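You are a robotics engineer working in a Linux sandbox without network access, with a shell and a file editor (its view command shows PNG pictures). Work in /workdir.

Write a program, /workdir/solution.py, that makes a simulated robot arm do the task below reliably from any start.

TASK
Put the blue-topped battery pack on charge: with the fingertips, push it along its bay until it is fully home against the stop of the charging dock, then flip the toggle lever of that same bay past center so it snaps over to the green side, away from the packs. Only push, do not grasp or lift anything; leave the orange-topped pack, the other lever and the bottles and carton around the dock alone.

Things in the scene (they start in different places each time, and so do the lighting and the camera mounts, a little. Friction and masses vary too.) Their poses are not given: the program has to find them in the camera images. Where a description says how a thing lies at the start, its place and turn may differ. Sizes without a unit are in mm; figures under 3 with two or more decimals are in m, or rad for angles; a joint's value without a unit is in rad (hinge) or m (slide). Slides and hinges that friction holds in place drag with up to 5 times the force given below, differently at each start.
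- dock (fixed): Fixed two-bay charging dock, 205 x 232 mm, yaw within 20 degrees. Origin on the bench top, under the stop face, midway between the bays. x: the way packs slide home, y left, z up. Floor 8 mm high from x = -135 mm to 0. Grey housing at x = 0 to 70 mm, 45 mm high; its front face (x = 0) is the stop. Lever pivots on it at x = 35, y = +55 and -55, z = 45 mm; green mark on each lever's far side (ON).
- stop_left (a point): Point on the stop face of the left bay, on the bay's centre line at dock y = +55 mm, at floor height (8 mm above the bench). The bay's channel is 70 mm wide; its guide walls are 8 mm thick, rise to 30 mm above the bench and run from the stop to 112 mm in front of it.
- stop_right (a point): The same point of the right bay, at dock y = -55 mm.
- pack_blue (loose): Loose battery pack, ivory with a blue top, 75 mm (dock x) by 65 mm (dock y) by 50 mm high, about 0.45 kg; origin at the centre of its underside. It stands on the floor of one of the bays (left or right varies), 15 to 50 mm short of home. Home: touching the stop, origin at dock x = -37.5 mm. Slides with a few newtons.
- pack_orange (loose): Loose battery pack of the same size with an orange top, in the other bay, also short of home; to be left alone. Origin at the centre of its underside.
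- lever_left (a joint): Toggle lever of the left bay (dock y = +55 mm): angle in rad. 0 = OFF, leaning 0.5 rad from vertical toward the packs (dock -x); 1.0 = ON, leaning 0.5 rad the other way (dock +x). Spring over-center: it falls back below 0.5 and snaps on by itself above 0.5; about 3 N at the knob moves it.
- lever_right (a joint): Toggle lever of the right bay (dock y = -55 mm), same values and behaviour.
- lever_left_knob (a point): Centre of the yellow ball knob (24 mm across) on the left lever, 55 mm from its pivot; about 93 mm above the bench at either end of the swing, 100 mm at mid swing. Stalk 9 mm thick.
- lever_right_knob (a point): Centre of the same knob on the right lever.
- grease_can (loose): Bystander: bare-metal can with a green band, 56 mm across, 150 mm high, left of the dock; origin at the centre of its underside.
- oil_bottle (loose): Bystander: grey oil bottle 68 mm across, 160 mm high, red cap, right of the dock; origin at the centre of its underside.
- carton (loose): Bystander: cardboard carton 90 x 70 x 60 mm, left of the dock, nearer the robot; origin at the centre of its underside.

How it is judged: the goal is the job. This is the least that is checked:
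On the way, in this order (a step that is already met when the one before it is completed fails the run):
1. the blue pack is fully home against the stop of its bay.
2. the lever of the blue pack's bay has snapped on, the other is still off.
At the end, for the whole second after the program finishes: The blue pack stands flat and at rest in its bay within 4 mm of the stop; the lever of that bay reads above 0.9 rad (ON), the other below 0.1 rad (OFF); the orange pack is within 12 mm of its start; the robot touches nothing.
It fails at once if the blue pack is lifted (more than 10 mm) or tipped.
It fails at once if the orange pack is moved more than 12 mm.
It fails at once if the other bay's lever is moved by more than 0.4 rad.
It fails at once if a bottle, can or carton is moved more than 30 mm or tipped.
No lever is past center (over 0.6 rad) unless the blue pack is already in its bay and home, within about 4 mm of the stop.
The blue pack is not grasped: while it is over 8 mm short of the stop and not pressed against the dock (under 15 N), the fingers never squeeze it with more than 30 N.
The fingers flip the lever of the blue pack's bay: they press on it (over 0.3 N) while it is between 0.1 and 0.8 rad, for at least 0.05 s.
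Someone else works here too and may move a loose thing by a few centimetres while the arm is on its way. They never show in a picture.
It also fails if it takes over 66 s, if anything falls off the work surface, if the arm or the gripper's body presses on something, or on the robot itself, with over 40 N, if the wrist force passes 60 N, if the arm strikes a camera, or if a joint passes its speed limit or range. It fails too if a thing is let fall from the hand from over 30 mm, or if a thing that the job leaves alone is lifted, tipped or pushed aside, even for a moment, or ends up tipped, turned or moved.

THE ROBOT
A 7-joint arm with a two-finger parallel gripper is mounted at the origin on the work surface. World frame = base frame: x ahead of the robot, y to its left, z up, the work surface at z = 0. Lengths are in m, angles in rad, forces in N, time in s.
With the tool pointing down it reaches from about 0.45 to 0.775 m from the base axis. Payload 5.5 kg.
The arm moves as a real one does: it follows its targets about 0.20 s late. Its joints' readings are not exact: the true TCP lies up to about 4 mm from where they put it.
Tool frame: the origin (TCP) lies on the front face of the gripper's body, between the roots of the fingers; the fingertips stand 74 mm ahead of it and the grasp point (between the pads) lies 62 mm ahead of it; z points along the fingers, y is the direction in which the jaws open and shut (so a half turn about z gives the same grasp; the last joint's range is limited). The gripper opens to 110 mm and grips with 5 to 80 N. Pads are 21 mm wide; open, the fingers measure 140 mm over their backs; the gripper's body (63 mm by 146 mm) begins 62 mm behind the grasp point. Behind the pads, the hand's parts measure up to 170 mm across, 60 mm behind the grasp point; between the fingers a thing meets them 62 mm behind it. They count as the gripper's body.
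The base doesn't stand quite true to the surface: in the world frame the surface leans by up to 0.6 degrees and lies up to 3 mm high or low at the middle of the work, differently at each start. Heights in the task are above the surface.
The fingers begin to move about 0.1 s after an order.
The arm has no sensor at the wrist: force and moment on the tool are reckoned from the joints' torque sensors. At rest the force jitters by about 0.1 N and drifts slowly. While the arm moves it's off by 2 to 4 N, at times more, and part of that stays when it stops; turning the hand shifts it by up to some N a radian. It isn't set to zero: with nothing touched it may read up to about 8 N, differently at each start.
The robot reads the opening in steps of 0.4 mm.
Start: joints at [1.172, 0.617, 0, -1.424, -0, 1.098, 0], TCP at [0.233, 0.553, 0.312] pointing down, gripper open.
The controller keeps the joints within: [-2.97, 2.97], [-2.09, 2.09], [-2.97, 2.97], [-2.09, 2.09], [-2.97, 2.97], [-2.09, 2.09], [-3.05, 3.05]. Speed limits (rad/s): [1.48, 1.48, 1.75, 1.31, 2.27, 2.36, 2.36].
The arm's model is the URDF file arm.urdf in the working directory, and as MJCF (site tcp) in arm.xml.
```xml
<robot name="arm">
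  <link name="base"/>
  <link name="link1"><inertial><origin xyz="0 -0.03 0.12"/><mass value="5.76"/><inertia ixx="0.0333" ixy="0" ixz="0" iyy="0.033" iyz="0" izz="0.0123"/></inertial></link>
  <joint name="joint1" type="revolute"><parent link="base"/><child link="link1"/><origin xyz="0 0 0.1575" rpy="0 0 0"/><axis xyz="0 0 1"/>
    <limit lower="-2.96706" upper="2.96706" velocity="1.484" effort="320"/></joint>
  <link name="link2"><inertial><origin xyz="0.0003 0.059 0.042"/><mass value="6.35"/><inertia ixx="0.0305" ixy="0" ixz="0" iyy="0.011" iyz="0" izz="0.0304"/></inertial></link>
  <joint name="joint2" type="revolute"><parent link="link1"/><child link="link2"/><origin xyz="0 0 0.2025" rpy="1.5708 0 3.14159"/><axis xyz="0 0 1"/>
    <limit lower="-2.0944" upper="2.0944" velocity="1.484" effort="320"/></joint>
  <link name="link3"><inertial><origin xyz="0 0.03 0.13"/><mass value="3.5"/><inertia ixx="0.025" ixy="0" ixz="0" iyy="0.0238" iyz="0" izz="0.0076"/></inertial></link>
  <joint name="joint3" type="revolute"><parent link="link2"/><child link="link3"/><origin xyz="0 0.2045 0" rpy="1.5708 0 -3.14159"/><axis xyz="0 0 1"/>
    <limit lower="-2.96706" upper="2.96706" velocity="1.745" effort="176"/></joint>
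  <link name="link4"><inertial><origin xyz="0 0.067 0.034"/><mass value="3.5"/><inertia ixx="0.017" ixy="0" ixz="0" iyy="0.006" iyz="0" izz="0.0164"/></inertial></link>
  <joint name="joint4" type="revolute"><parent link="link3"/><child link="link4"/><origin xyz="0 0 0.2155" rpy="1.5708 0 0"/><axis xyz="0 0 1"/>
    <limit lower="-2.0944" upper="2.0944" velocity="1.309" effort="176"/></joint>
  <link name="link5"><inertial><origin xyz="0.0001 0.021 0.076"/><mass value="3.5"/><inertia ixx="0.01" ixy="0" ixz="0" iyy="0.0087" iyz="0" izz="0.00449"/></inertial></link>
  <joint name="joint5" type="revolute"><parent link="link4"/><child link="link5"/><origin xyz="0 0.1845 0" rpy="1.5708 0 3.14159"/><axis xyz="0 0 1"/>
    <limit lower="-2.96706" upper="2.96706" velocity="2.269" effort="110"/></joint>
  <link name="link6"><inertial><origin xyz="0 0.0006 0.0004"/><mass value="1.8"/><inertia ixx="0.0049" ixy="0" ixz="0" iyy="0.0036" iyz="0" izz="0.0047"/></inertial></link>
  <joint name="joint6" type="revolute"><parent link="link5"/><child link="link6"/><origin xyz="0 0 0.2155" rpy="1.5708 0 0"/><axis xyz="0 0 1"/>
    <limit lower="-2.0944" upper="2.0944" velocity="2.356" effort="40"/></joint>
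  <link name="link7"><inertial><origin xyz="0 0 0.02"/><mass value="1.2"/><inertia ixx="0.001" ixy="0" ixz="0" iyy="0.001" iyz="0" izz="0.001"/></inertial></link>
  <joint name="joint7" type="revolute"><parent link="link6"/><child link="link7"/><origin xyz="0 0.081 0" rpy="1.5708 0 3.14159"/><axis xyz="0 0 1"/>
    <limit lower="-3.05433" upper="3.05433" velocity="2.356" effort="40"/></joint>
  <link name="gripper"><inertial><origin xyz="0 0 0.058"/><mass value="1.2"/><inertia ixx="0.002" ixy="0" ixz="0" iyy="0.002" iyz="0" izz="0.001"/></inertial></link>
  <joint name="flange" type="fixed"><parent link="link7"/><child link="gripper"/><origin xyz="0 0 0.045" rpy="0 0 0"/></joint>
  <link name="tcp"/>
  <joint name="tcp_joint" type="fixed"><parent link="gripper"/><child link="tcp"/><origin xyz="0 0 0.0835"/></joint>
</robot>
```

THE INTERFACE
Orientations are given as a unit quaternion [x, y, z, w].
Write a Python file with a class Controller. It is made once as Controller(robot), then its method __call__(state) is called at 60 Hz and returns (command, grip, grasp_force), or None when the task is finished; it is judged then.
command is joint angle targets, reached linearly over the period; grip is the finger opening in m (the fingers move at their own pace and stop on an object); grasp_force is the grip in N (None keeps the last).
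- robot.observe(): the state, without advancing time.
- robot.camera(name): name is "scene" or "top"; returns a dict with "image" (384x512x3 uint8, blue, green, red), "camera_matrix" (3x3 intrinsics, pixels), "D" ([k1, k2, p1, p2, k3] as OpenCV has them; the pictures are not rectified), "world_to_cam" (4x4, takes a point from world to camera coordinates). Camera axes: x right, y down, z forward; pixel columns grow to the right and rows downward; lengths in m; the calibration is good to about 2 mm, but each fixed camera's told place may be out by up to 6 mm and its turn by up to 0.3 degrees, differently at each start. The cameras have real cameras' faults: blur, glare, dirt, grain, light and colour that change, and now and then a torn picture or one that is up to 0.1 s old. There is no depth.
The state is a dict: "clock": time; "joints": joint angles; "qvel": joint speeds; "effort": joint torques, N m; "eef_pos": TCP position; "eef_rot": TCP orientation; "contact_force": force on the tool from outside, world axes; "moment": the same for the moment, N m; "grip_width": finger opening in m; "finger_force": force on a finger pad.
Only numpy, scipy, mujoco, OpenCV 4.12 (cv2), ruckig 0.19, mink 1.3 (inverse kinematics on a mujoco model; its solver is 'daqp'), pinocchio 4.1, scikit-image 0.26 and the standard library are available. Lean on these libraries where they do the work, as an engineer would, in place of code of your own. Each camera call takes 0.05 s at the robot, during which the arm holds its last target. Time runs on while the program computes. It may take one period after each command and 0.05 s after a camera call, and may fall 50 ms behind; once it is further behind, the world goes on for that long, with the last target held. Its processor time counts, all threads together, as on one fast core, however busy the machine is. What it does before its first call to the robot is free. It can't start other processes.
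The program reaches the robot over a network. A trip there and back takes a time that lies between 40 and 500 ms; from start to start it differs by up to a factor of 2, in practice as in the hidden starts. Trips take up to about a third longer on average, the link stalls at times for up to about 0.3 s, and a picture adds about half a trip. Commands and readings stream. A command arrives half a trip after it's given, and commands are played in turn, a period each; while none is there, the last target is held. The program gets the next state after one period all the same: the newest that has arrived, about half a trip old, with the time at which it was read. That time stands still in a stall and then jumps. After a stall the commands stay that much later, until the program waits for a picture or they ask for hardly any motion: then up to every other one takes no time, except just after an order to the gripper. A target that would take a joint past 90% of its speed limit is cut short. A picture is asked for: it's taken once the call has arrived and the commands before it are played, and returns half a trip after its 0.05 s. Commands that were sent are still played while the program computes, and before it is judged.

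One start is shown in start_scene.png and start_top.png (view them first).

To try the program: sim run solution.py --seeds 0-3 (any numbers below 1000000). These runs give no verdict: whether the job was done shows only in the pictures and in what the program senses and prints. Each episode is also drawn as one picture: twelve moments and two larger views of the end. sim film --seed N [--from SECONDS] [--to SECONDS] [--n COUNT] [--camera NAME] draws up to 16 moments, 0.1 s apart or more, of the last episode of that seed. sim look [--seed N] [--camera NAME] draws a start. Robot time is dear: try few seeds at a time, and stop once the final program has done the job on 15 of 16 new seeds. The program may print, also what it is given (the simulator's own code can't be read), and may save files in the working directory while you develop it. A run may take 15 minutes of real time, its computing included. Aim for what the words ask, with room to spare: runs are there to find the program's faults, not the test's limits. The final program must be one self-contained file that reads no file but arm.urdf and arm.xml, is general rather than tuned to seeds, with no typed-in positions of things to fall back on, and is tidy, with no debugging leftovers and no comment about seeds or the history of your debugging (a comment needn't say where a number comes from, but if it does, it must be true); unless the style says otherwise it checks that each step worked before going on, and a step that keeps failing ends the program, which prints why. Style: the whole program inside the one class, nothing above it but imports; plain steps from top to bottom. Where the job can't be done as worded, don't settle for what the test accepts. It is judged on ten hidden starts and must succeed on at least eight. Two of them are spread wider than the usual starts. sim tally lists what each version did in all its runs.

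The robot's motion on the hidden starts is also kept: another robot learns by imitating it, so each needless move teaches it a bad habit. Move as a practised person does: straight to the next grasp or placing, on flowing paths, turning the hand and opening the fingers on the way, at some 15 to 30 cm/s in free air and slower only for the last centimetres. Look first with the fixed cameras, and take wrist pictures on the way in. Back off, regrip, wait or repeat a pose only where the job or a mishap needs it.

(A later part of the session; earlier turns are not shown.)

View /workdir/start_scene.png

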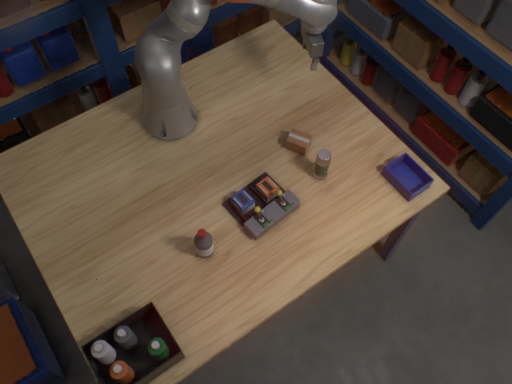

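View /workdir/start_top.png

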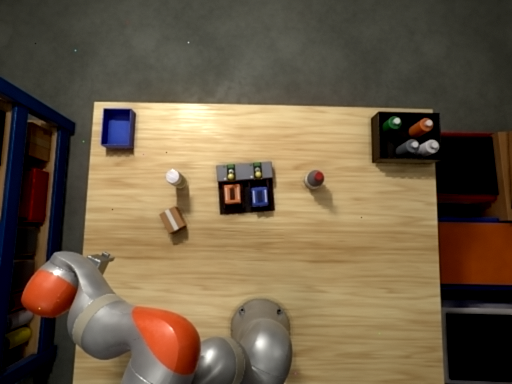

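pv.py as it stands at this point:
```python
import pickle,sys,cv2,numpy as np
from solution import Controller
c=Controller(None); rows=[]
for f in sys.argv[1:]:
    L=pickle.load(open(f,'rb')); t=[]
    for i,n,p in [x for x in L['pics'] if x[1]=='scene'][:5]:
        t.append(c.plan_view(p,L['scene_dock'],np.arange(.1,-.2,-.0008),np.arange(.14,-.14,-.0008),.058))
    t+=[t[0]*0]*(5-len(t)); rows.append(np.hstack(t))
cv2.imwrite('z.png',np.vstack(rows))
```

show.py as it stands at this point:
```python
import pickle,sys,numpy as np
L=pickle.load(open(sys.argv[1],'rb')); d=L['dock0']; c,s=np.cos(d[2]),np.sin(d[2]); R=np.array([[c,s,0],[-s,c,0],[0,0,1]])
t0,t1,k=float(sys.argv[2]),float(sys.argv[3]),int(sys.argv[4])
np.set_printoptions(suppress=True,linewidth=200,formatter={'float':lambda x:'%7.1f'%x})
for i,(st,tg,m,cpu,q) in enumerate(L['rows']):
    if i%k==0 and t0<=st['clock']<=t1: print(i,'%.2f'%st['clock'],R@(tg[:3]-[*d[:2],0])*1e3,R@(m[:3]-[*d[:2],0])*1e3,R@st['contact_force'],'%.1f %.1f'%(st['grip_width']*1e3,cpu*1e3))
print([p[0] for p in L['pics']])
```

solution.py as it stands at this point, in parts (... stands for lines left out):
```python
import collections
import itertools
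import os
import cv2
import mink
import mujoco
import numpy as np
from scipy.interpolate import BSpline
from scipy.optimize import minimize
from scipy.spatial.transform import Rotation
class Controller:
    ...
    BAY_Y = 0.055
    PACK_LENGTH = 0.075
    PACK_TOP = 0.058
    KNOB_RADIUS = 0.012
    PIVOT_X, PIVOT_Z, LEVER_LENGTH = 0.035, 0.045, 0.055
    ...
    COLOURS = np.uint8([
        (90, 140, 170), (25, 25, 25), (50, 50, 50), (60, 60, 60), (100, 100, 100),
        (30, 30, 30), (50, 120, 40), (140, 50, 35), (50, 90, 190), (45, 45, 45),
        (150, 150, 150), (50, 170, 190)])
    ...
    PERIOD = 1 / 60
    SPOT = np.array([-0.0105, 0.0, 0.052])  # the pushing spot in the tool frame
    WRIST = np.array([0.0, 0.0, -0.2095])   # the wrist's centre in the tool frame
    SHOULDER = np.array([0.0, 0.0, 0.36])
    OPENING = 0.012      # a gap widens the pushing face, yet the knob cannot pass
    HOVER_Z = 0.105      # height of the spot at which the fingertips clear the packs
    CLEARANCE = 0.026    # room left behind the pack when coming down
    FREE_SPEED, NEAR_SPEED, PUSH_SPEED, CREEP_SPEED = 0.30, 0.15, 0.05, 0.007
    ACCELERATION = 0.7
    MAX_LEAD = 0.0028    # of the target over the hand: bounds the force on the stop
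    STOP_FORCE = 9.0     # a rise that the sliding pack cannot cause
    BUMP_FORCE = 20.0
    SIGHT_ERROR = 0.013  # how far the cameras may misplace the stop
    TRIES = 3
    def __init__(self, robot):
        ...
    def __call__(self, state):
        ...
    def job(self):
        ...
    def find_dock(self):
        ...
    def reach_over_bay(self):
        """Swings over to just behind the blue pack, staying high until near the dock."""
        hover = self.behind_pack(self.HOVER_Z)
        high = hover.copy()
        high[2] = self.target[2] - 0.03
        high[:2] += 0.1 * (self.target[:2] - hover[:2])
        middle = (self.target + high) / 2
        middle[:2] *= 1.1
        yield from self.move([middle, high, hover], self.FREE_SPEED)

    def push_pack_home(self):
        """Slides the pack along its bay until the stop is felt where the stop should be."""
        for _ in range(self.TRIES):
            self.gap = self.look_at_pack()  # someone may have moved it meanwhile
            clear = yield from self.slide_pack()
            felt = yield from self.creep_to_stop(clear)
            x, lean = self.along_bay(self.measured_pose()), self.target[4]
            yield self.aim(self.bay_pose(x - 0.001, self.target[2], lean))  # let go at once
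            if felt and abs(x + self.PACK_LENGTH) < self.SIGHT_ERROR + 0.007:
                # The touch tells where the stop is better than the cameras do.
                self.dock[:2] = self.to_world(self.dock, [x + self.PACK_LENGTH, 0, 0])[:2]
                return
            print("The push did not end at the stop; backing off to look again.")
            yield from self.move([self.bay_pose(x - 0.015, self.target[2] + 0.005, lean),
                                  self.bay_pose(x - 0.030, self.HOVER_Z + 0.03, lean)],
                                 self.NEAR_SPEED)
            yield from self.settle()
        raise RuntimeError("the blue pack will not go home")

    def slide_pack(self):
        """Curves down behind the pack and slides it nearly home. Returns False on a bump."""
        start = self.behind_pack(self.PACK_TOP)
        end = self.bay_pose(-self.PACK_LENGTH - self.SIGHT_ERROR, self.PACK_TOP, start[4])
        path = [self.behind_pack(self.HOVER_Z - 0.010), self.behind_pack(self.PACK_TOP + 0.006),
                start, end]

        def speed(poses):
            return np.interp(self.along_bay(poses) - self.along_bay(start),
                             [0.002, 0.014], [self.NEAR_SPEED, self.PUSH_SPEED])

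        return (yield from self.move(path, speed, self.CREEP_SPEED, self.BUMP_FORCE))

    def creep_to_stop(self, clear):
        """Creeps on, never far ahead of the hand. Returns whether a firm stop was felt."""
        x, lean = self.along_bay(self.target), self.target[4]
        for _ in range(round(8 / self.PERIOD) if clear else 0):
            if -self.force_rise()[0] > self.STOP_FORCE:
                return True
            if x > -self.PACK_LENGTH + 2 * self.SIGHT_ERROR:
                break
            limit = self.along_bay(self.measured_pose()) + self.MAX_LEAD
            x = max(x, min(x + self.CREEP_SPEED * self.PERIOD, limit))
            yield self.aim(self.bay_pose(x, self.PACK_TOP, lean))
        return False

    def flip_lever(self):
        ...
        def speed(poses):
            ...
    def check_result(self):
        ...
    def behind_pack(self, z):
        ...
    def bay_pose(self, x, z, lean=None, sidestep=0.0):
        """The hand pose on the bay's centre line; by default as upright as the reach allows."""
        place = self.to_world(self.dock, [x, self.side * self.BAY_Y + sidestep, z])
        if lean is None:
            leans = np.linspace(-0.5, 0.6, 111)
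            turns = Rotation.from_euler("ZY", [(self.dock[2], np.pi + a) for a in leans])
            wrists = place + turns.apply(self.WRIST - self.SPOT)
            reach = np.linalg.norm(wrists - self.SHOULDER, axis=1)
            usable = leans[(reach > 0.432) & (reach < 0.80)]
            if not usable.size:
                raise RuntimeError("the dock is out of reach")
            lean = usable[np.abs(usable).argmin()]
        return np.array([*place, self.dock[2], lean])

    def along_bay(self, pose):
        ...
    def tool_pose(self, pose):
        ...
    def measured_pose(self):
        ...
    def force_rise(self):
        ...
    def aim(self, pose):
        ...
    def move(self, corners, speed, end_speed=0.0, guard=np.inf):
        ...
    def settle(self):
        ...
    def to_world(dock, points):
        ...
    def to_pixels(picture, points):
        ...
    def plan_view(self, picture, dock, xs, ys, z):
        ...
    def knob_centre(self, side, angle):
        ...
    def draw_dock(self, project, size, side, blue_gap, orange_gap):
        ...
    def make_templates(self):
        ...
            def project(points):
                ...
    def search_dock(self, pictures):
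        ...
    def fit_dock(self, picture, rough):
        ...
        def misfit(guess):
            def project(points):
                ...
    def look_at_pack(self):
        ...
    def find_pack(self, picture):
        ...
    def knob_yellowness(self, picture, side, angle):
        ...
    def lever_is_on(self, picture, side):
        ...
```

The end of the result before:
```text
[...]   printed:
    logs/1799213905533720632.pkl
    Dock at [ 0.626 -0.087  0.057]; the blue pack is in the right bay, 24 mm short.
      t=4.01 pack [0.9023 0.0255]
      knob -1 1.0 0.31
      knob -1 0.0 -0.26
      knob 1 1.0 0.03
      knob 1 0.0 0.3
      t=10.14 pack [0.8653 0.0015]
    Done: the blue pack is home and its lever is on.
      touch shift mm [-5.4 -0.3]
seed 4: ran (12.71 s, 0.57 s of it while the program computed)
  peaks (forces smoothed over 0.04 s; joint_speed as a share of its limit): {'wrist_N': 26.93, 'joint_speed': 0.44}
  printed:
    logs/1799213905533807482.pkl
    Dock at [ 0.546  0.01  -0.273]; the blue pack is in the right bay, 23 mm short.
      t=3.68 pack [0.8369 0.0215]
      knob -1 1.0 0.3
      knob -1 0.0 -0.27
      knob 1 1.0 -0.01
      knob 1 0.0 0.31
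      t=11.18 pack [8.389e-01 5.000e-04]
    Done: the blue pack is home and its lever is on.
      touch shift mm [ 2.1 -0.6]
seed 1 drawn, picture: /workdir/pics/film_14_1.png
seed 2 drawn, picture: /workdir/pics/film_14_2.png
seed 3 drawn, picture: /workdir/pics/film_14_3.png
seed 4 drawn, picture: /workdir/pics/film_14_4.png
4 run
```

```bash
cd /workdir; python pv.py logs/17992139*.pkl; python show.py logs/1799213905534212312.pkl 3.3 11 4
```

View /workdir/z.png

```text
148 3.31 [ -137.3   -54.3   106.5] [ -141.0   -21.2   146.6] [   -2.8    -2.4    -1.4] 11.8 0.0
152 3.38 [ -137.2   -55.0   105.0] [ -139.7   -33.1   134.7] [   -4.2    -4.2    -0.7] 11.8 0.0
156 3.65 [ -136.9   -55.0   103.5] [ -137.6   -52.4   109.2] [   -3.7    -2.7    -1.5] 11.8 0.7
160 3.72 [ -136.4   -55.0    98.8] [ -137.4   -53.6   107.2] [   -2.6    -2.0    -2.6] 11.8 0.0
164 3.79 [ -135.9   -55.0    91.1] [ -137.3   -54.3   106.0] [   -2.7    -0.7    -2.5] 11.8 0.0
168 3.84 [ -135.6   -55.0    81.1] [ -137.2   -54.6   105.4] [   -3.1    -0.9    -1.6] 11.8 0.0
172 3.92 [ -135.5   -55.0    71.9] [ -136.9   -54.8   103.3] [   -2.3    -2.2     0.6] 11.8 0.0
176 3.99 [ -135.2   -55.0    65.5] [ -136.4   -54.9    99.0] [   -4.0    -2.6    -0.0] 11.8 0.0
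180 4.06 [ -132.7   -55.0    62.1] [ -136.0   -55.0    92.8] [   -2.5    -2.8    -1.1] 11.8 1.3
184 4.11 [ -126.8   -55.0    60.0] [ -135.7   -55.0    87.1] [   -0.3    -2.4    -1.3] 11.8 0.0
188 4.19 [ -122.1   -55.0    59.2] [ -135.4   -55.0    77.7] [   -3.1    -4.0    -2.3] 11.8 0.0
192 4.25 [ -118.7   -55.0    58.9] [ -134.8   -55.0    72.1] [   -4.5    -2.0    -1.3] 11.8 1.1
196 4.29 [ -115.4   -55.0    58.6] [ -133.6   -55.0    68.8] [   -4.0    -0.7    -1.3] 11.8 0.0
200 4.38 [ -112.0   -55.0    58.4] [ -129.0   -55.0    63.9] [   -3.4    -1.1    -2.7] 11.8 0.0
204 4.46 [ -108.7   -55.0    58.3] [ -124.8   -55.0    61.5] [   -2.8    -3.5    -0.6] 11.8 1.0
208 4.52 [ -105.4   -55.0    58.2] [ -121.6   -55.0    60.3] [   -2.9    -2.3    -1.9] 11.8 0.0
212 4.58 [ -102.1   -55.0    58.1] [ -118.6   -55.0    59.6] [   -1.5    -2.4    -0.6] 11.8 0.0
216 4.63 [  -98.7   -55.0    58.1] [ -115.5   -55.0    59.1] [   -3.2    -2.9    -0.8] 11.8 0.0
220 4.71 [  -95.4   -55.0    58.0] [ -111.7   -55.0    58.7] [   -1.8    -2.0    -3.1] 11.8 0.0
224 4.77 [  -92.1   -55.0    58.0] [ -108.8   -55.0    58.4] [   -3.5    -1.6     1.3] 11.8 0.9
228 4.85 [  -89.1   -55.0    58.0] [ -104.7   -55.0    58.2] [   -3.8    -4.4     1.6] 11.8 0.0
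232 4.92 [  -88.0   -55.0    58.0] [ -101.3   -55.0    58.2] [   -5.3    -2.8    -0.9] 11.8 0.8
236 4.98 [  -88.0   -55.0    58.0] [  -98.0   -55.0    58.1] [   -5.4    -4.0     0.5] 11.8 0.0
240 5.05 [  -88.0   -55.0    58.0] [  -94.7   -55.0    58.0] [   -4.2    -1.5     0.6] 11.8 0.0
244 5.12 [  -88.0   -55.0    58.0] [  -92.0   -55.0    58.0] [   -2.5    -1.5     1.6] 11.8 0.0
248 5.17 [  -87.9   -55.0    58.0] [  -90.4   -55.0    58.0] [   -3.6    -1.6     1.1] 11.8 0.0
252 5.24 [  -87.4   -55.0    58.0] [  -89.4   -55.0    58.0] [   -3.5    -0.9     0.6] 11.8 0.0
256 5.33 [  -87.0   -55.0    58.0] [  -88.7   -55.0    58.0] [   -3.6    -1.0     1.0] 11.8 1.3
260 5.38 [  -86.5   -55.0    58.0] [  -88.4   -55.0    58.0] [   -4.0    -1.7     1.2] 11.8 0.0
264 5.45 [  -86.0   -55.0    58.0] [  -88.0   -55.0    58.0] [   -5.0    -2.9     1.2] 11.8 0.0
268 5.53 [  -85.6   -55.0    58.0] [  -87.6   -55.0    58.0] [   -4.1    -2.4     0.9] 11.8 0.0
272 5.58 [  -85.1   -55.0    58.0] [  -87.3   -55.0    58.0] [   -4.4    -2.7     0.8] 11.8 0.0
276 5.62 [  -84.6   -55.0    58.0] [  -86.9   -55.0    58.0] [   -5.7    -2.0     0.4] 11.8 0.6
280 5.69 [  -84.2   -55.0    58.0] [  -86.5   -55.0    58.0] [   -5.1    -2.0     0.4] 11.8 0.0
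284 5.78 [  -83.7   -55.0    58.0] [  -85.9   -55.0    58.0] [   -4.8    -3.5     0.6] 11.8 0.0
288 5.85 [  -83.2   -55.0    58.0] [  -85.4   -55.0    58.0] [   -5.1    -3.3    -0.0] 11.8 0.0
292 5.92 [  -82.8   -55.0    58.0] [  -84.9   -55.0    58.0] [   -5.2    -1.9     0.1] 11.8 0.0
296 5.97 [  -82.3   -55.0    58.0] [  -84.5   -55.0    58.0] [   -6.3    -1.6    -0.1] 11.8 0.0
300 6.03 [  -81.8   -55.0    58.0] [  -84.1   -55.0    58.0] [   -5.3    -2.5     0.1] 11.8 0.0
304 6.11 [  -81.3   -55.0    58.0] [  -83.6   -55.0    58.0] [   -4.6    -1.9    -1.0] 11.8 0.0
308 6.18 [  -80.9   -55.0    58.0] [  -83.1   -55.0    58.0] [   -5.4    -2.2    -1.2] 11.8 0.0
312 6.25 [  -80.4   -55.0    58.0] [  -82.6   -55.0    58.0] [   -5.4    -1.3    -0.8] 11.8 0.0
316 6.33 [  -79.9   -55.0    58.0] [  -82.1   -55.0    58.0] [   -5.5    -0.7    -1.4] 11.8 0.0
320 6.38 [  -79.5   -55.0    58.0] [  -81.8   -55.0    58.0] [   -6.0    -1.7    -1.7] 11.8 0.0
324 6.44 [  -79.0   -55.0    58.0] [  -81.3   -55.0    58.0] [   -4.9    -1.1    -1.1] 11.8 0.0
328 6.52 [  -78.5   -55.0    58.0] [  -80.8   -55.0    58.0] [   -3.8    -2.8    -1.3] 11.8 1.5
332 6.58 [  -78.1   -55.0    58.0] [  -80.4   -55.0    58.0] [   -2.8    -2.0    -1.5] 11.8 0.0
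336 6.66 [  -77.6   -55.0    58.0] [  -79.9   -55.0    58.0] [   -2.8    -1.6    -0.9] 11.8 0.6
340 6.70 [  -77.1   -55.0    58.0] [  -79.6   -55.0    58.0] [   -3.8    -2.0    -0.6] 11.8 0.0
344 6.78 [  -76.7   -55.0    58.0] [  -79.0   -55.0    58.0] [   -6.0    -3.0     0.1] 11.8 0.0
348 6.84 [  -76.2   -55.0    58.0] [  -78.9   -55.0    57.9] [  -10.3    -2.4     4.9] 11.8 0.5
352 6.92 [  -80.1   -55.0    58.1] [  -78.8   -55.1    57.9] [  -16.3    -2.8    10.9] 11.8 0.0
356 6.97 [  -82.0   -55.0    59.0] [  -78.7   -55.1    57.9] [  -20.5    -3.0    16.5] 11.8 0.0
360 7.06 [  -86.0   -55.0    62.7] [  -78.5   -55.1    57.9] [  -26.4    -4.2    22.8] 11.8 0.9
364 7.12 [  -89.4   -55.0    70.4] [  -78.7   -55.2    57.9] [  -13.7    -4.5     7.7] 11.8 0.0
368 7.18 [  -90.6   -55.0    80.3] [  -79.3   -55.1    58.2] [   -2.1    -2.1    -2.0] 11.8 0.0
372 7.25 [  -89.7   -55.0    90.2] [  -81.2   -55.0    59.4] [   -3.7    -1.8    -2.8] 11.8 0.0
376 7.29 [  -86.8   -55.0    99.3] [  -83.0   -55.0    61.1] [   -3.0    -2.7    -1.9] 11.8 0.0
380 7.38 [  -82.3   -55.0   105.1] [  -86.7   -55.0    68.2] [   -3.9    -3.4    -2.9] 11.8 0.0
384 7.45 [  -76.3   -55.0   108.1] [  -88.1   -55.0    75.7] [   -4.0    -1.3    -1.9] 11.8 0.0
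388 7.51 [  -67.8   -55.0   108.3] [  -88.1   -55.0    83.0] [   -3.8    -3.2    -0.5] 11.8 0.0
392 7.58 [  -58.2   -55.0   105.9] [  -86.4   -55.0    92.0] [   -2.9    -2.6    -1.1] 11.8 0.0
396 7.64 [  -48.8   -55.0   102.4] [  -83.6   -55.1    97.7] [   -2.5    -3.9     1.1] 11.8 0.0
400 7.72 [  -39.6   -55.0    98.4] [  -78.1   -55.1   102.7] [   -4.0    -2.5     1.3] 11.8 0.0
404 7.78 [  -31.4   -55.0    94.9] [  -71.3   -55.1   104.7] [   -3.8    -3.4     0.2] 11.8 1.0
408 7.86 [  -24.8   -55.0    92.7] [  -62.3   -55.1   104.3] [   -3.2    -4.3    -0.2] 11.8 0.7
412 7.92 [  -19.7   -55.0    92.1] [  -54.8   -55.1   102.8] [   -4.0    -3.4    -0.5] 11.8 0.0
416 7.96 [  -15.8   -55.0    92.4] [  -49.4   -55.1   101.2] [   -1.6    -3.5    -0.4] 11.8 0.0
420 8.05 [  -12.7   -55.0    93.3] [  -38.1   -55.1    97.5] [   -3.7    -1.6    -1.4] 11.8 0.6
424 8.12 [   -9.6   -55.0    94.7] [  -31.1   -55.0    95.3] [   -3.1    -2.3    -0.9] 11.8 0.9
428 8.18 [   -6.7   -55.0    96.3] [  -25.2   -55.0    94.0] [   -2.7    -3.3    -1.1] 11.8 0.0
432 8.24 [   -3.8   -55.0    97.9] [  -20.9   -55.0    93.4] [   -3.6    -1.4    -1.6] 11.8 1.2
436 8.32 [   -0.8   -55.0    99.5] [  -16.2   -55.0    93.6] [   -2.1    -3.7    -1.7] 11.8 0.8
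440 8.38 [    2.2   -55.0   101.0] [  -12.6   -55.0    94.4] [   -2.2    -1.1    -1.0] 11.8 0.0
444 8.45 [    5.6   -55.0   102.4] [   -9.3   -55.0    95.6] [   -2.5    -2.0    -2.3] 11.8 0.0
448 8.51 [    9.5   -55.0   103.7] [   -6.6   -55.0    96.8] [   -3.0    -2.4    -1.1] 11.8 0.0
452 8.59 [   14.2   -55.0   104.6] [   -3.0   -55.0    98.5] [  -10.1    -1.7     4.3] 11.8 0.0
456 8.65 [   19.4   -55.0   105.3] [   -0.4   -55.1    99.8] [  -10.0    -4.2     4.6] 11.8 0.0
460 8.70 [   24.7   -55.0   105.7] [    2.2   -55.1   100.9] [   -9.3    -4.2     4.1] 11.8 0.0
464 8.78 [   30.1   -55.0   105.9] [    7.0   -55.2   102.6] [   -6.2    -1.9     2.6] 11.8 0.0
468 8.86 [   35.3   -55.0   106.0] [   11.9   -55.1   103.8] [   -5.6    -3.1     3.3] 11.8 0.0
472 8.92 [   38.3   -55.0   106.0] [   16.1   -55.1   104.5] [   -5.6    -2.3    -0.1] 11.8 0.8
476 8.99 [   39.1   -55.0   106.2] [   21.8   -55.1   105.1] [   -2.6    -2.1    -1.0] 11.8 1.8
480 9.04 [   38.1   -55.0   108.1] [   25.7   -55.0   105.4] [   -1.9    -2.4    -2.2] 11.8 0.0
484 9.12 [   35.4   -55.0   112.9] [   31.0   -55.0   105.7] [   -3.5    -3.6    -0.3] 11.8 0.9
488 9.18 [   30.7   -55.0   120.0] [   34.4   -55.0   105.9] [   -0.8    -2.2    -1.2] 11.8 0.0
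492 9.25 [   23.6   -55.0   129.3] [   36.2   -55.0   106.4] [   -1.7    -1.7    -2.0] 11.8 0.0
496 9.32 [   13.7   -55.0   140.2] [   36.4   -55.0   108.2] [   -1.9    -1.1    -1.4] 11.8 1.1
500 9.38 [    0.4   -55.0   152.0] [   34.8   -55.0   111.8] [   -2.1    -2.1    -3.6] 11.8 0.0
504 9.44 [  -12.8   -55.0   161.9] [   32.0   -55.0   116.7] [   -0.6    -3.8    -1.4] 11.8 1.2
508 9.53 [  -24.0   -55.0   169.1] [   25.0   -55.0   126.2] [   -1.3    -1.2    -2.8] 11.8 1.2
512 9.58 [  -32.9   -55.0   174.3] [   17.7   -55.0   134.5] [   -2.6    -0.7    -1.7] 11.8 0.0
516 9.65 [  -39.3   -55.0   177.7] [    7.5   -55.1   144.6] [   -0.5    -2.7     0.5] 11.8 0.0
520 9.70 [  -42.9   -55.0   179.5] [   -0.7   -55.1   151.8] [   -2.7    -1.6    -0.2] 11.8 0.0
524 9.78 [  -43.8   -55.0   180.0] [  -14.2   -55.2   162.1] [   -3.9    -3.5    -0.8] 11.8 0.0
528 9.85 [  -43.8   -55.0   180.0] [  -23.7   -55.2   168.5] [   -4.2    -2.8    -0.5] 11.8 0.0
532 9.92 [  -43.8   -55.0   180.0] [  -31.2   -55.1   173.1] [   -3.4    -2.7    -0.4] 11.8 0.0
[0, 0, 153, 535]
```

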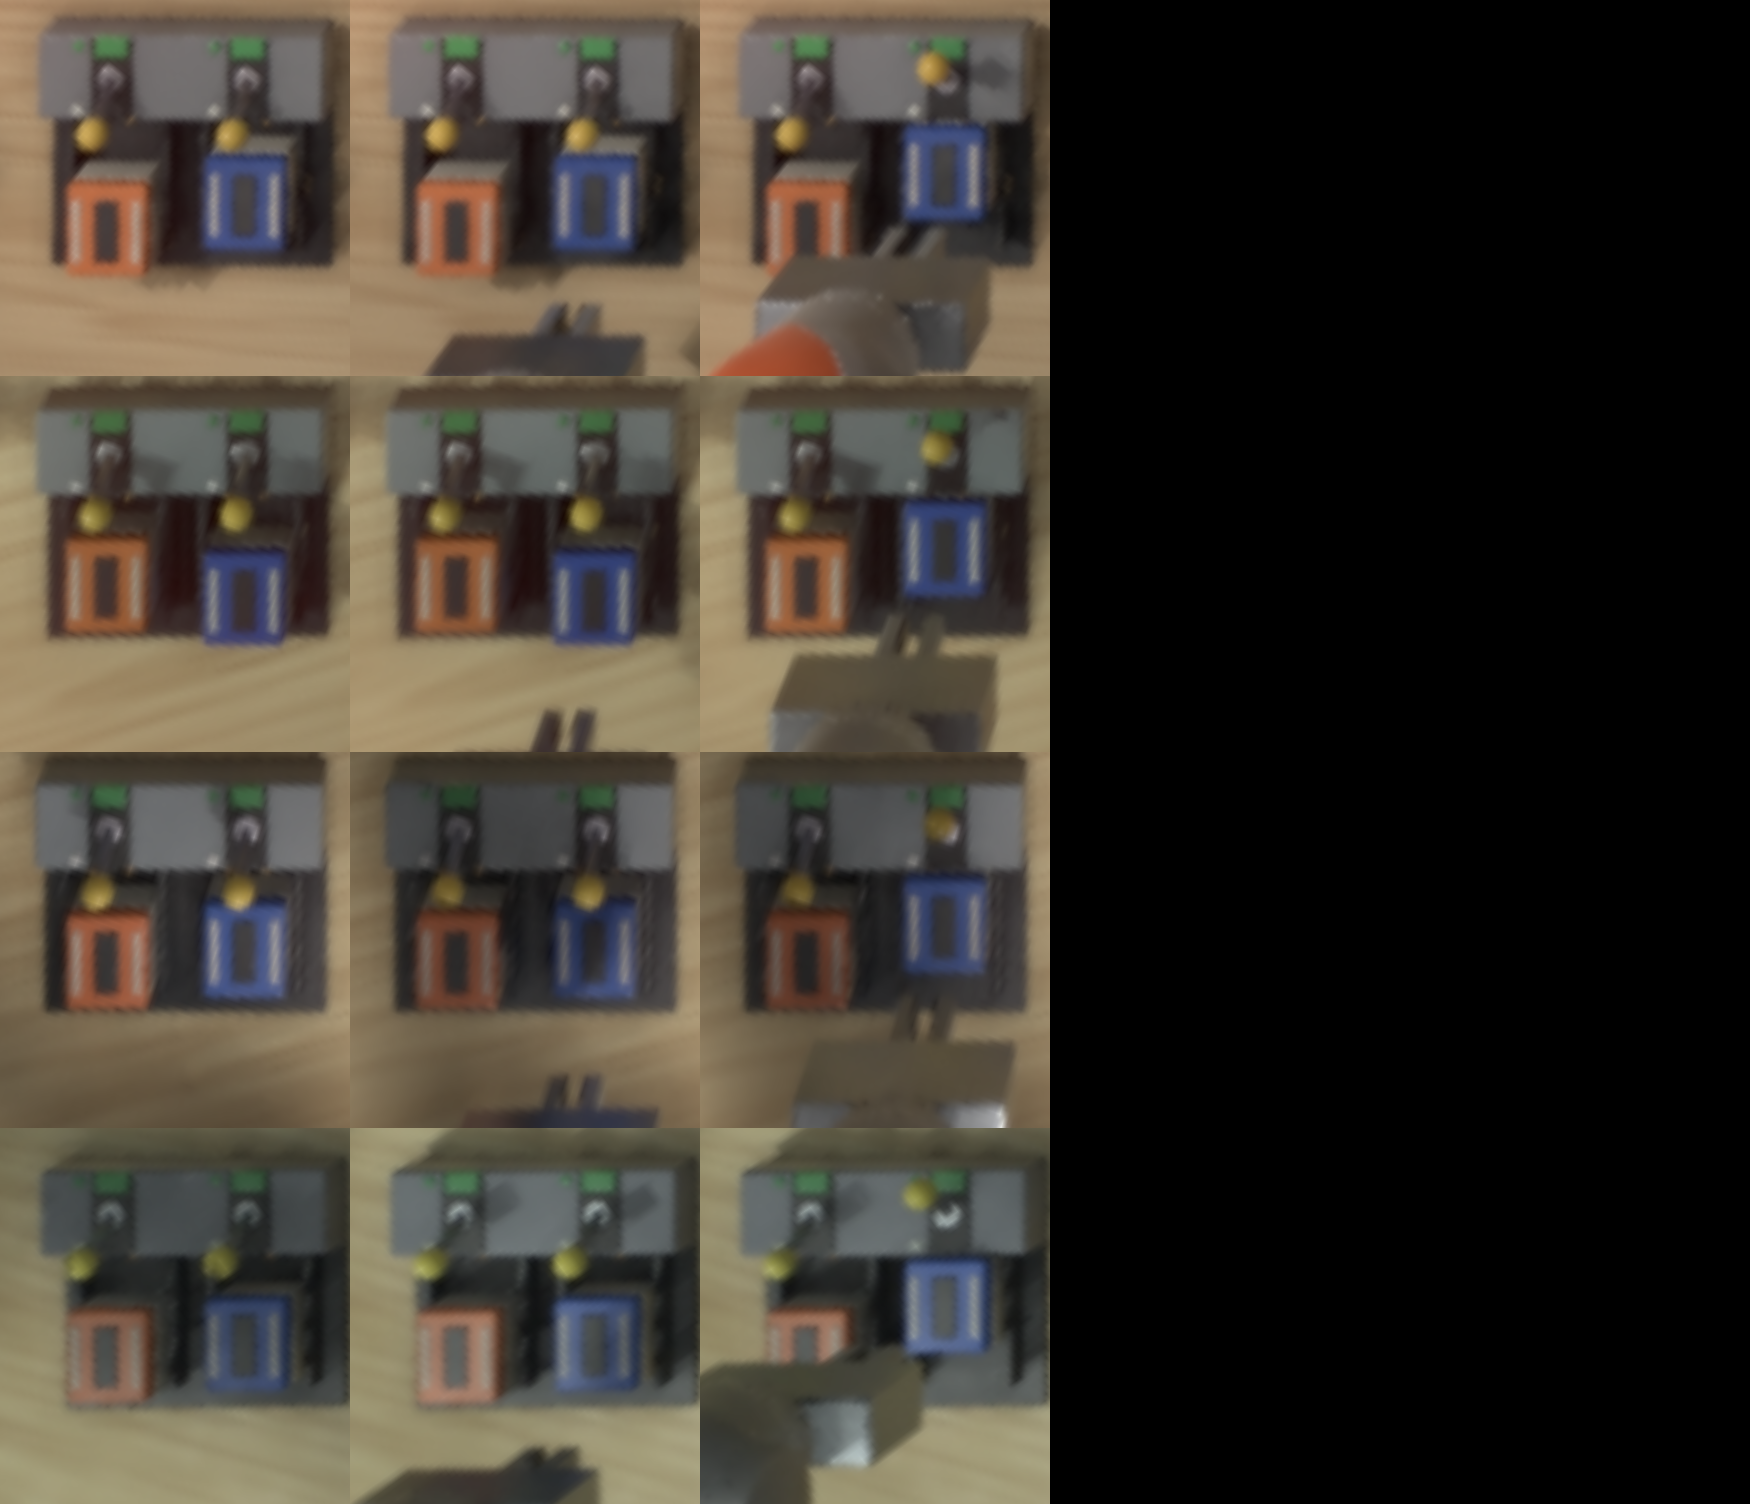

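```bash
cd /workdir; cat > kin.py <<'E'
import numpy as np,mujoco,itertools,collections,io,contextlib
from scipy.spatial.transform import Rotation as Ro
from solution import Controller
m=mujoco.MjModel.from_xml_path('arm.xml'); d=mujoco.MjData(m); VL=np.array([1.48,1.48,1.75,1.31,2.27,2.36,2.36])
def run(dock,side,gap,stop=0,lever_fail=0):
    class C(Controller):
        def make_templates(s): return []
        def find_dock(s): s.dock=np.array(dock,float); s.side=side; s.gap=gap
        def look_at_pack(s): return gap
        n=0
        def lever_is_on(s,p,b): s.n+=1; return b==side and s.n>lever_fail
        def find_pack(s,p): return 1,0
    class R:
        def camera(s,n): return None
    c=C(R()); q=np.array([1.172,.617,0,-1.424,0,1.098,0]); Q=collections.deque([q]*12,12); f=q.copy(); out=[];err=0; low=9
    while True:
        f+=(Q[0]-f)*.12; d.qpos[:]=f; mujoco.mj_kinematics(m,d)
        st=dict(joints=f.copy(),eef_pos=d.site_xpos[0].copy(),eef_rot=Ro.from_matrix(d.site_xmat[0].reshape(3,3)).as_quat(),contact_force=np.zeros(3))
        if out:
            c.state=st; p=c.measured_pose(); u=np.array([np.cos(dock[2]),np.sin(dock[2])]); x=(p[:2]-dock[:2])@u
            if p[2]<.065: st['contact_force'][:2]=-u*max(0,x+.075-stop)*1e4
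        r=c(st)
        if r is None: break
        Q.append(r[0].copy()); out.append(r[0].copy()); d.qpos[:]=r[0]; mujoco.mj_kinematics(m,d); err=max(err,np.linalg.norm(d.site_xpos[0]-c.tool_pose(c.target)[:3,3]))
    out=np.array(out); return '%.1fs err %.1fmm v %.2f q4 %.2f q6 %.2f'%(len(out)/60,err*1e3,(abs(np.diff(out,axis=0))*60/VL).max(),out[:,3].min(),out[:,5].min())
for x,y,a,g in itertools.product((.43,.5,.72),(-.22,0.03,.22),(-.5,.5),(.08,)):
    side=1 if y>0.1 else -1
    b=io.StringIO()
    with contextlib.redirect_stdout(b): r=run((x,y,a),side,g)
    print(x,y,a,r,b.getvalue().strip()[:40])
print(run((.6,0,0),1,.03,stop=.1)); print(run((.6,0,0),1,.03,stop=-.025)); print(run((.6,0,0),1,.03,lever_fail=2)); print(run((.6,0,0),1,.0))
E
python kin.py
```

```text
0.43 -0.22 -0.5 11.5s err 46.7mm v 0.65 q4 -2.07 q6 0.54 Done: the blue pack is home and its leve
0.43 -0.22 0.5 11.5s err 82.8mm v 0.72 q4 -2.07 q6 0.49 Done: the blue pack is home and its leve
Traceback (most recent call last):
  File "/workdir/kin.py", line 29, in <module>
    with contextlib.redirect_stdout(b): r=run((x,y,a),side,g)
                                          ~~~^^^^^^^^^^^^^^^^
  File "/workdir/kin.py", line 25, in run
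    out=np.array(out); return '%.1fs err %.1fmm v %.2f q4 %.2f q6 %.2f'%(len(out)/60,err*1e3,(abs(np.diff(out,axis=0))*60/VL).max(),out[:,3].min(),out[:,5].min())
                                                                                              ~~~~~~~~~~~~~~~~~~~~~~~~~~~^~~
ValueError: operands could not be broadcast together with shapes (0,) (7,)
```

```bash
cd /workdir; python - <<'E'
s=open('solution.py').read()
a=s.index('        hover = self.behind_pack(self.HOVER_Z)'); b=s.index('    def push_pack_home')
s=s[:a]+'''        start, hover = self.target, self.behind_pack(self.HOVER_Z)
        corners = []
        for share, drop in ((0.45, 0.015), (0.85, 0.03)):
            corner = start + share * (hover - start)
            # Keep to an arc around the base: the chord would pass inside the arm's reach.
            radius = (1 - share) * np.hypot(*start[:2]) + share * np.hypot(*hover[:2])
            corner[:2] *= radius / np.hypot(*corner[:2])
            corner[2] = start[2] - drop
            corners.append(corner)
        yield from self.move(corners + [hover], self.FREE_SPEED)

'''+s[b:]
s=s.replace("self.SIGHT_ERROR, self.PACK_TOP, start[4])","self.SIGHT_ERROR, self.PACK_TOP)").replace("np.linspace(-0.5, 0.6, 111)","np.linspace(-0.5, 0.7, 121)")
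s=s.replace('''            clear = yield from self.slide_pack()
            felt = yield from self.creep_to_stop(clear)
''','''            felt = (yield from self.slide_pack()) and (yield from self.creep_to_stop())
''').replace("def creep_to_stop(self, clear)","def creep_to_stop(self)").replace("round(8 / self.PERIOD) if clear else 0","round(8 / self.PERIOD)")
open('solution.py','w').write(s)
E
sed -i 's/(.43,.5,.72)/(.45,.5,.72)/' kin.py; python kin.py
```

```text
0.45 -0.22 -0.5 11.7s err 2.5mm v 0.53 q4 -2.07 q6 0.53 Done: the blue pack is home and its leve
0.45 -0.22 0.5 11.7s err 3.4mm v 0.50 q4 -2.07 q6 0.51 Done: the blue pack is home and its leve
Traceback (most recent call last):
  File "/workdir/kin.py", line 29, in <module>
    with contextlib.redirect_stdout(b): r=run((x,y,a),side,g)
                                          ~~~^^^^^^^^^^^^^^^^
  File "/workdir/kin.py", line 25, in run
    out=np.array(out); return '%.1fs err %.1fmm v %.2f q4 %.2f q6 %.2f'%(len(out)/60,err*1e3,(abs(np.diff(out,axis=0))*60/VL).max(),out[:,3].min(),out[:,5].min())
                                                                                              ~~~~~~~~~~~~~~~~~~~~~~~~~~~^~~
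ValueError: operands could not be broadcast together with shapes (0,) (7,)
```

```bash
cd /workdir; sed -i 's/reach > 0.432/reach > 0.427/' solution.py; sed -i "s/    out=np.array(out); return/    if not out: return 'none'\n    out=np.array(out); return/; s/(.08,)/(.05,.08)/; s/print(x,y,a,r/print(x,y,a,g,r/" kin.py; python kin.py
```

```text
0.45 -0.22 -0.5 0.05 10.9s err 4.1mm v 0.51 q4 -2.07 q6 0.50 Done: the blue pack is home and its leve
0.45 -0.22 -0.5 0.08 11.7s err 5.1mm v 0.53 q4 -2.07 q6 0.50 Done: the blue pack is home and its leve
0.45 -0.22 0.5 0.05 11.0s err 0.0mm v 0.49 q4 -2.05 q6 0.52 Done: the blue pack is home and its leve
0.45 -0.22 0.5 0.08 11.7s err 3.4mm v 0.50 q4 -2.07 q6 0.51 Done: the blue pack is home and its leve
0.45 0.03 -0.5 0.05 10.4s err 0.0mm v 0.51 q4 -2.06 q6 0.54 Done: the blue pack is home and its leve
0.45 0.03 -0.5 0.08 none Giving up: the dock is out of reach
0.45 0.03 0.5 0.05 10.4s err 0.0mm v 0.43 q4 -2.05 q6 0.53 Done: the blue pack is home and its leve
0.45 0.03 0.5 0.08 11.2s err 0.0mm v 0.43 q4 -2.06 q6 0.53 Done: the blue pack is home and its leve
0.45 0.22 -0.5 0.05 9.2s err 0.0mm v 0.42 q4 -1.89 q6 0.52 Done: the blue pack is home and its leve
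0.45 0.22 -0.5 0.08 9.8s err 0.0mm v 0.45 q4 -1.91 q6 0.51 Done: the blue pack is home and its leve
0.45 0.22 0.5 0.05 9.5s err 0.0mm v 0.45 q4 -2.05 q6 0.50 Done: the blue pack is home and its leve
0.45 0.22 0.5 0.08 10.3s err 0.0mm v 0.45 q4 -2.05 q6 0.50 Done: the blue pack is home and its leve
0.5 -0.22 -0.5 0.05 10.8s err 0.0mm v 0.48 q4 -2.07 q6 0.45 Done: the blue pack is home and its leve
0.5 -0.22 -0.5 0.08 11.5s err 0.4mm v 0.50 q4 -2.07 q6 0.45 Done: the blue pack is home and its leve
0.5 -0.22 0.5 0.05 11.0s err 0.0mm v 0.45 q4 -1.97 q6 0.59 Done: the blue pack is home and its leve
0.5 -0.22 0.5 0.08 11.7s err 0.0mm v 0.47 q4 -2.00 q6 0.57 Done: the blue pack is home and its leve
0.5 0.03 -0.5 0.05 10.2s err 0.0mm v 0.46 q4 -2.05 q6 0.53 Done: the blue pack is home and its leve
0.5 0.03 -0.5 0.08 10.9s err 0.0mm v 0.48 q4 -2.06 q6 0.53 Done: the blue pack is home and its leve
0.5 0.03 0.5 0.05 10.3s err 0.0mm v 0.44 q4 -2.05 q6 0.45 Done: the blue pack is home and its leve
0.5 0.03 0.5 0.08 11.0s err 0.0mm v 0.44 q4 -2.05 q6 0.45 Done: the blue pack is home and its leve
0.5 0.22 -0.5 0.05 9.3s err 0.0mm v 0.38 q4 -1.78 q6 0.59 Done: the blue pack is home and its leve
0.5 0.22 -0.5 0.08 9.9s err 0.0mm v 0.41 q4 -1.81 q6 0.57 Done: the blue pack is home and its leve
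0.5 0.22 0.5 0.05 9.4s err 0.0mm v 0.48 q4 -2.05 q6 0.45 Done: the blue pack is home and its leve
0.5 0.22 0.5 0.08 10.1s err 0.0mm v 0.48 q4 -2.05 q6 0.45 Done: the blue pack is home and its leve
0.72 -0.22 -0.5 0.05 10.8s err 0.0mm v 0.87 q4 -1.73 q6 0.71 Done: the blue pack is home and its leve
0.72 -0.22 -0.5 0.08 11.4s err 0.0mm v 0.87 q4 -1.77 q6 0.66 Done: the blue pack is home and its leve
0.72 -0.22 0.5 0.05 11.2s err 0.0mm v 0.63 q4 -1.66 q6 0.95 Done: the blue pack is home and its leve
0.72 -0.22 0.5 0.08 11.9s err 0.0mm v 0.61 q4 -1.69 q6 0.92 Done: the blue pack is home and its leve
0.72 0.03 -0.5 0.05 10.1s err 0.0mm v 0.61 q4 -1.67 q6 0.66 Done: the blue pack is home and its leve
0.72 0.03 -0.5 0.08 10.7s err 0.0mm v 0.61 q4 -1.73 q6 0.61 Done: the blue pack is home and its leve
0.72 0.03 0.5 0.05 10.4s err 0.0mm v 0.76 q4 -1.63 q6 0.77 Done: the blue pack is home and its leve
0.72 0.03 0.5 0.08 11.0s err 0.0mm v 0.76 q4 -1.67 q6 0.72 Done: the blue pack is home and its leve
0.72 0.22 -0.5 0.05 9.7s err 0.0mm v 0.63 q4 -1.42 q6 0.95 Done: the blue pack is home and its leve
0.72 0.22 -0.5 0.08 10.3s err 0.0mm v 0.61 q4 -1.42 q6 0.92 Done: the blue pack is home and its leve
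0.72 0.22 0.5 0.05 9.6s err 0.0mm v 0.87 q4 -1.56 q6 0.71 Done: the blue pack is home and its leve
0.72 0.22 0.5 0.08 10.1s err 0.0mm v 0.87 q4 -1.66 q6 0.66 Done: the blue pack is home and its leve
The push did not end at the stop; backing off to look again.
The push did not end at the stop; backing off to look again.
The push did not end at the stop; backing off to look again.
Giving up: the blue pack will not go home
28.7s err 0.0mm v 0.46 q4 -1.95 q6 0.49
The push did not end at the stop; backing off to look again.
The push did not end at the stop; backing off to look again.
The push did not end at the stop; backing off to look again.
Giving up: the blue pack will not go home
9.8s err 0.0mm v 1.63 q4 -1.95 q6 0.49
The lever is not seen to be on.
Done: the blue pack is home and its lever is on.
12.4s err 0.0mm v 0.54 q4 -1.95 q6 0.49
Done: the blue pack is home and its lever is on.
8.9s err 0.0mm v 0.54 q4 -1.86 q6 0.54
```

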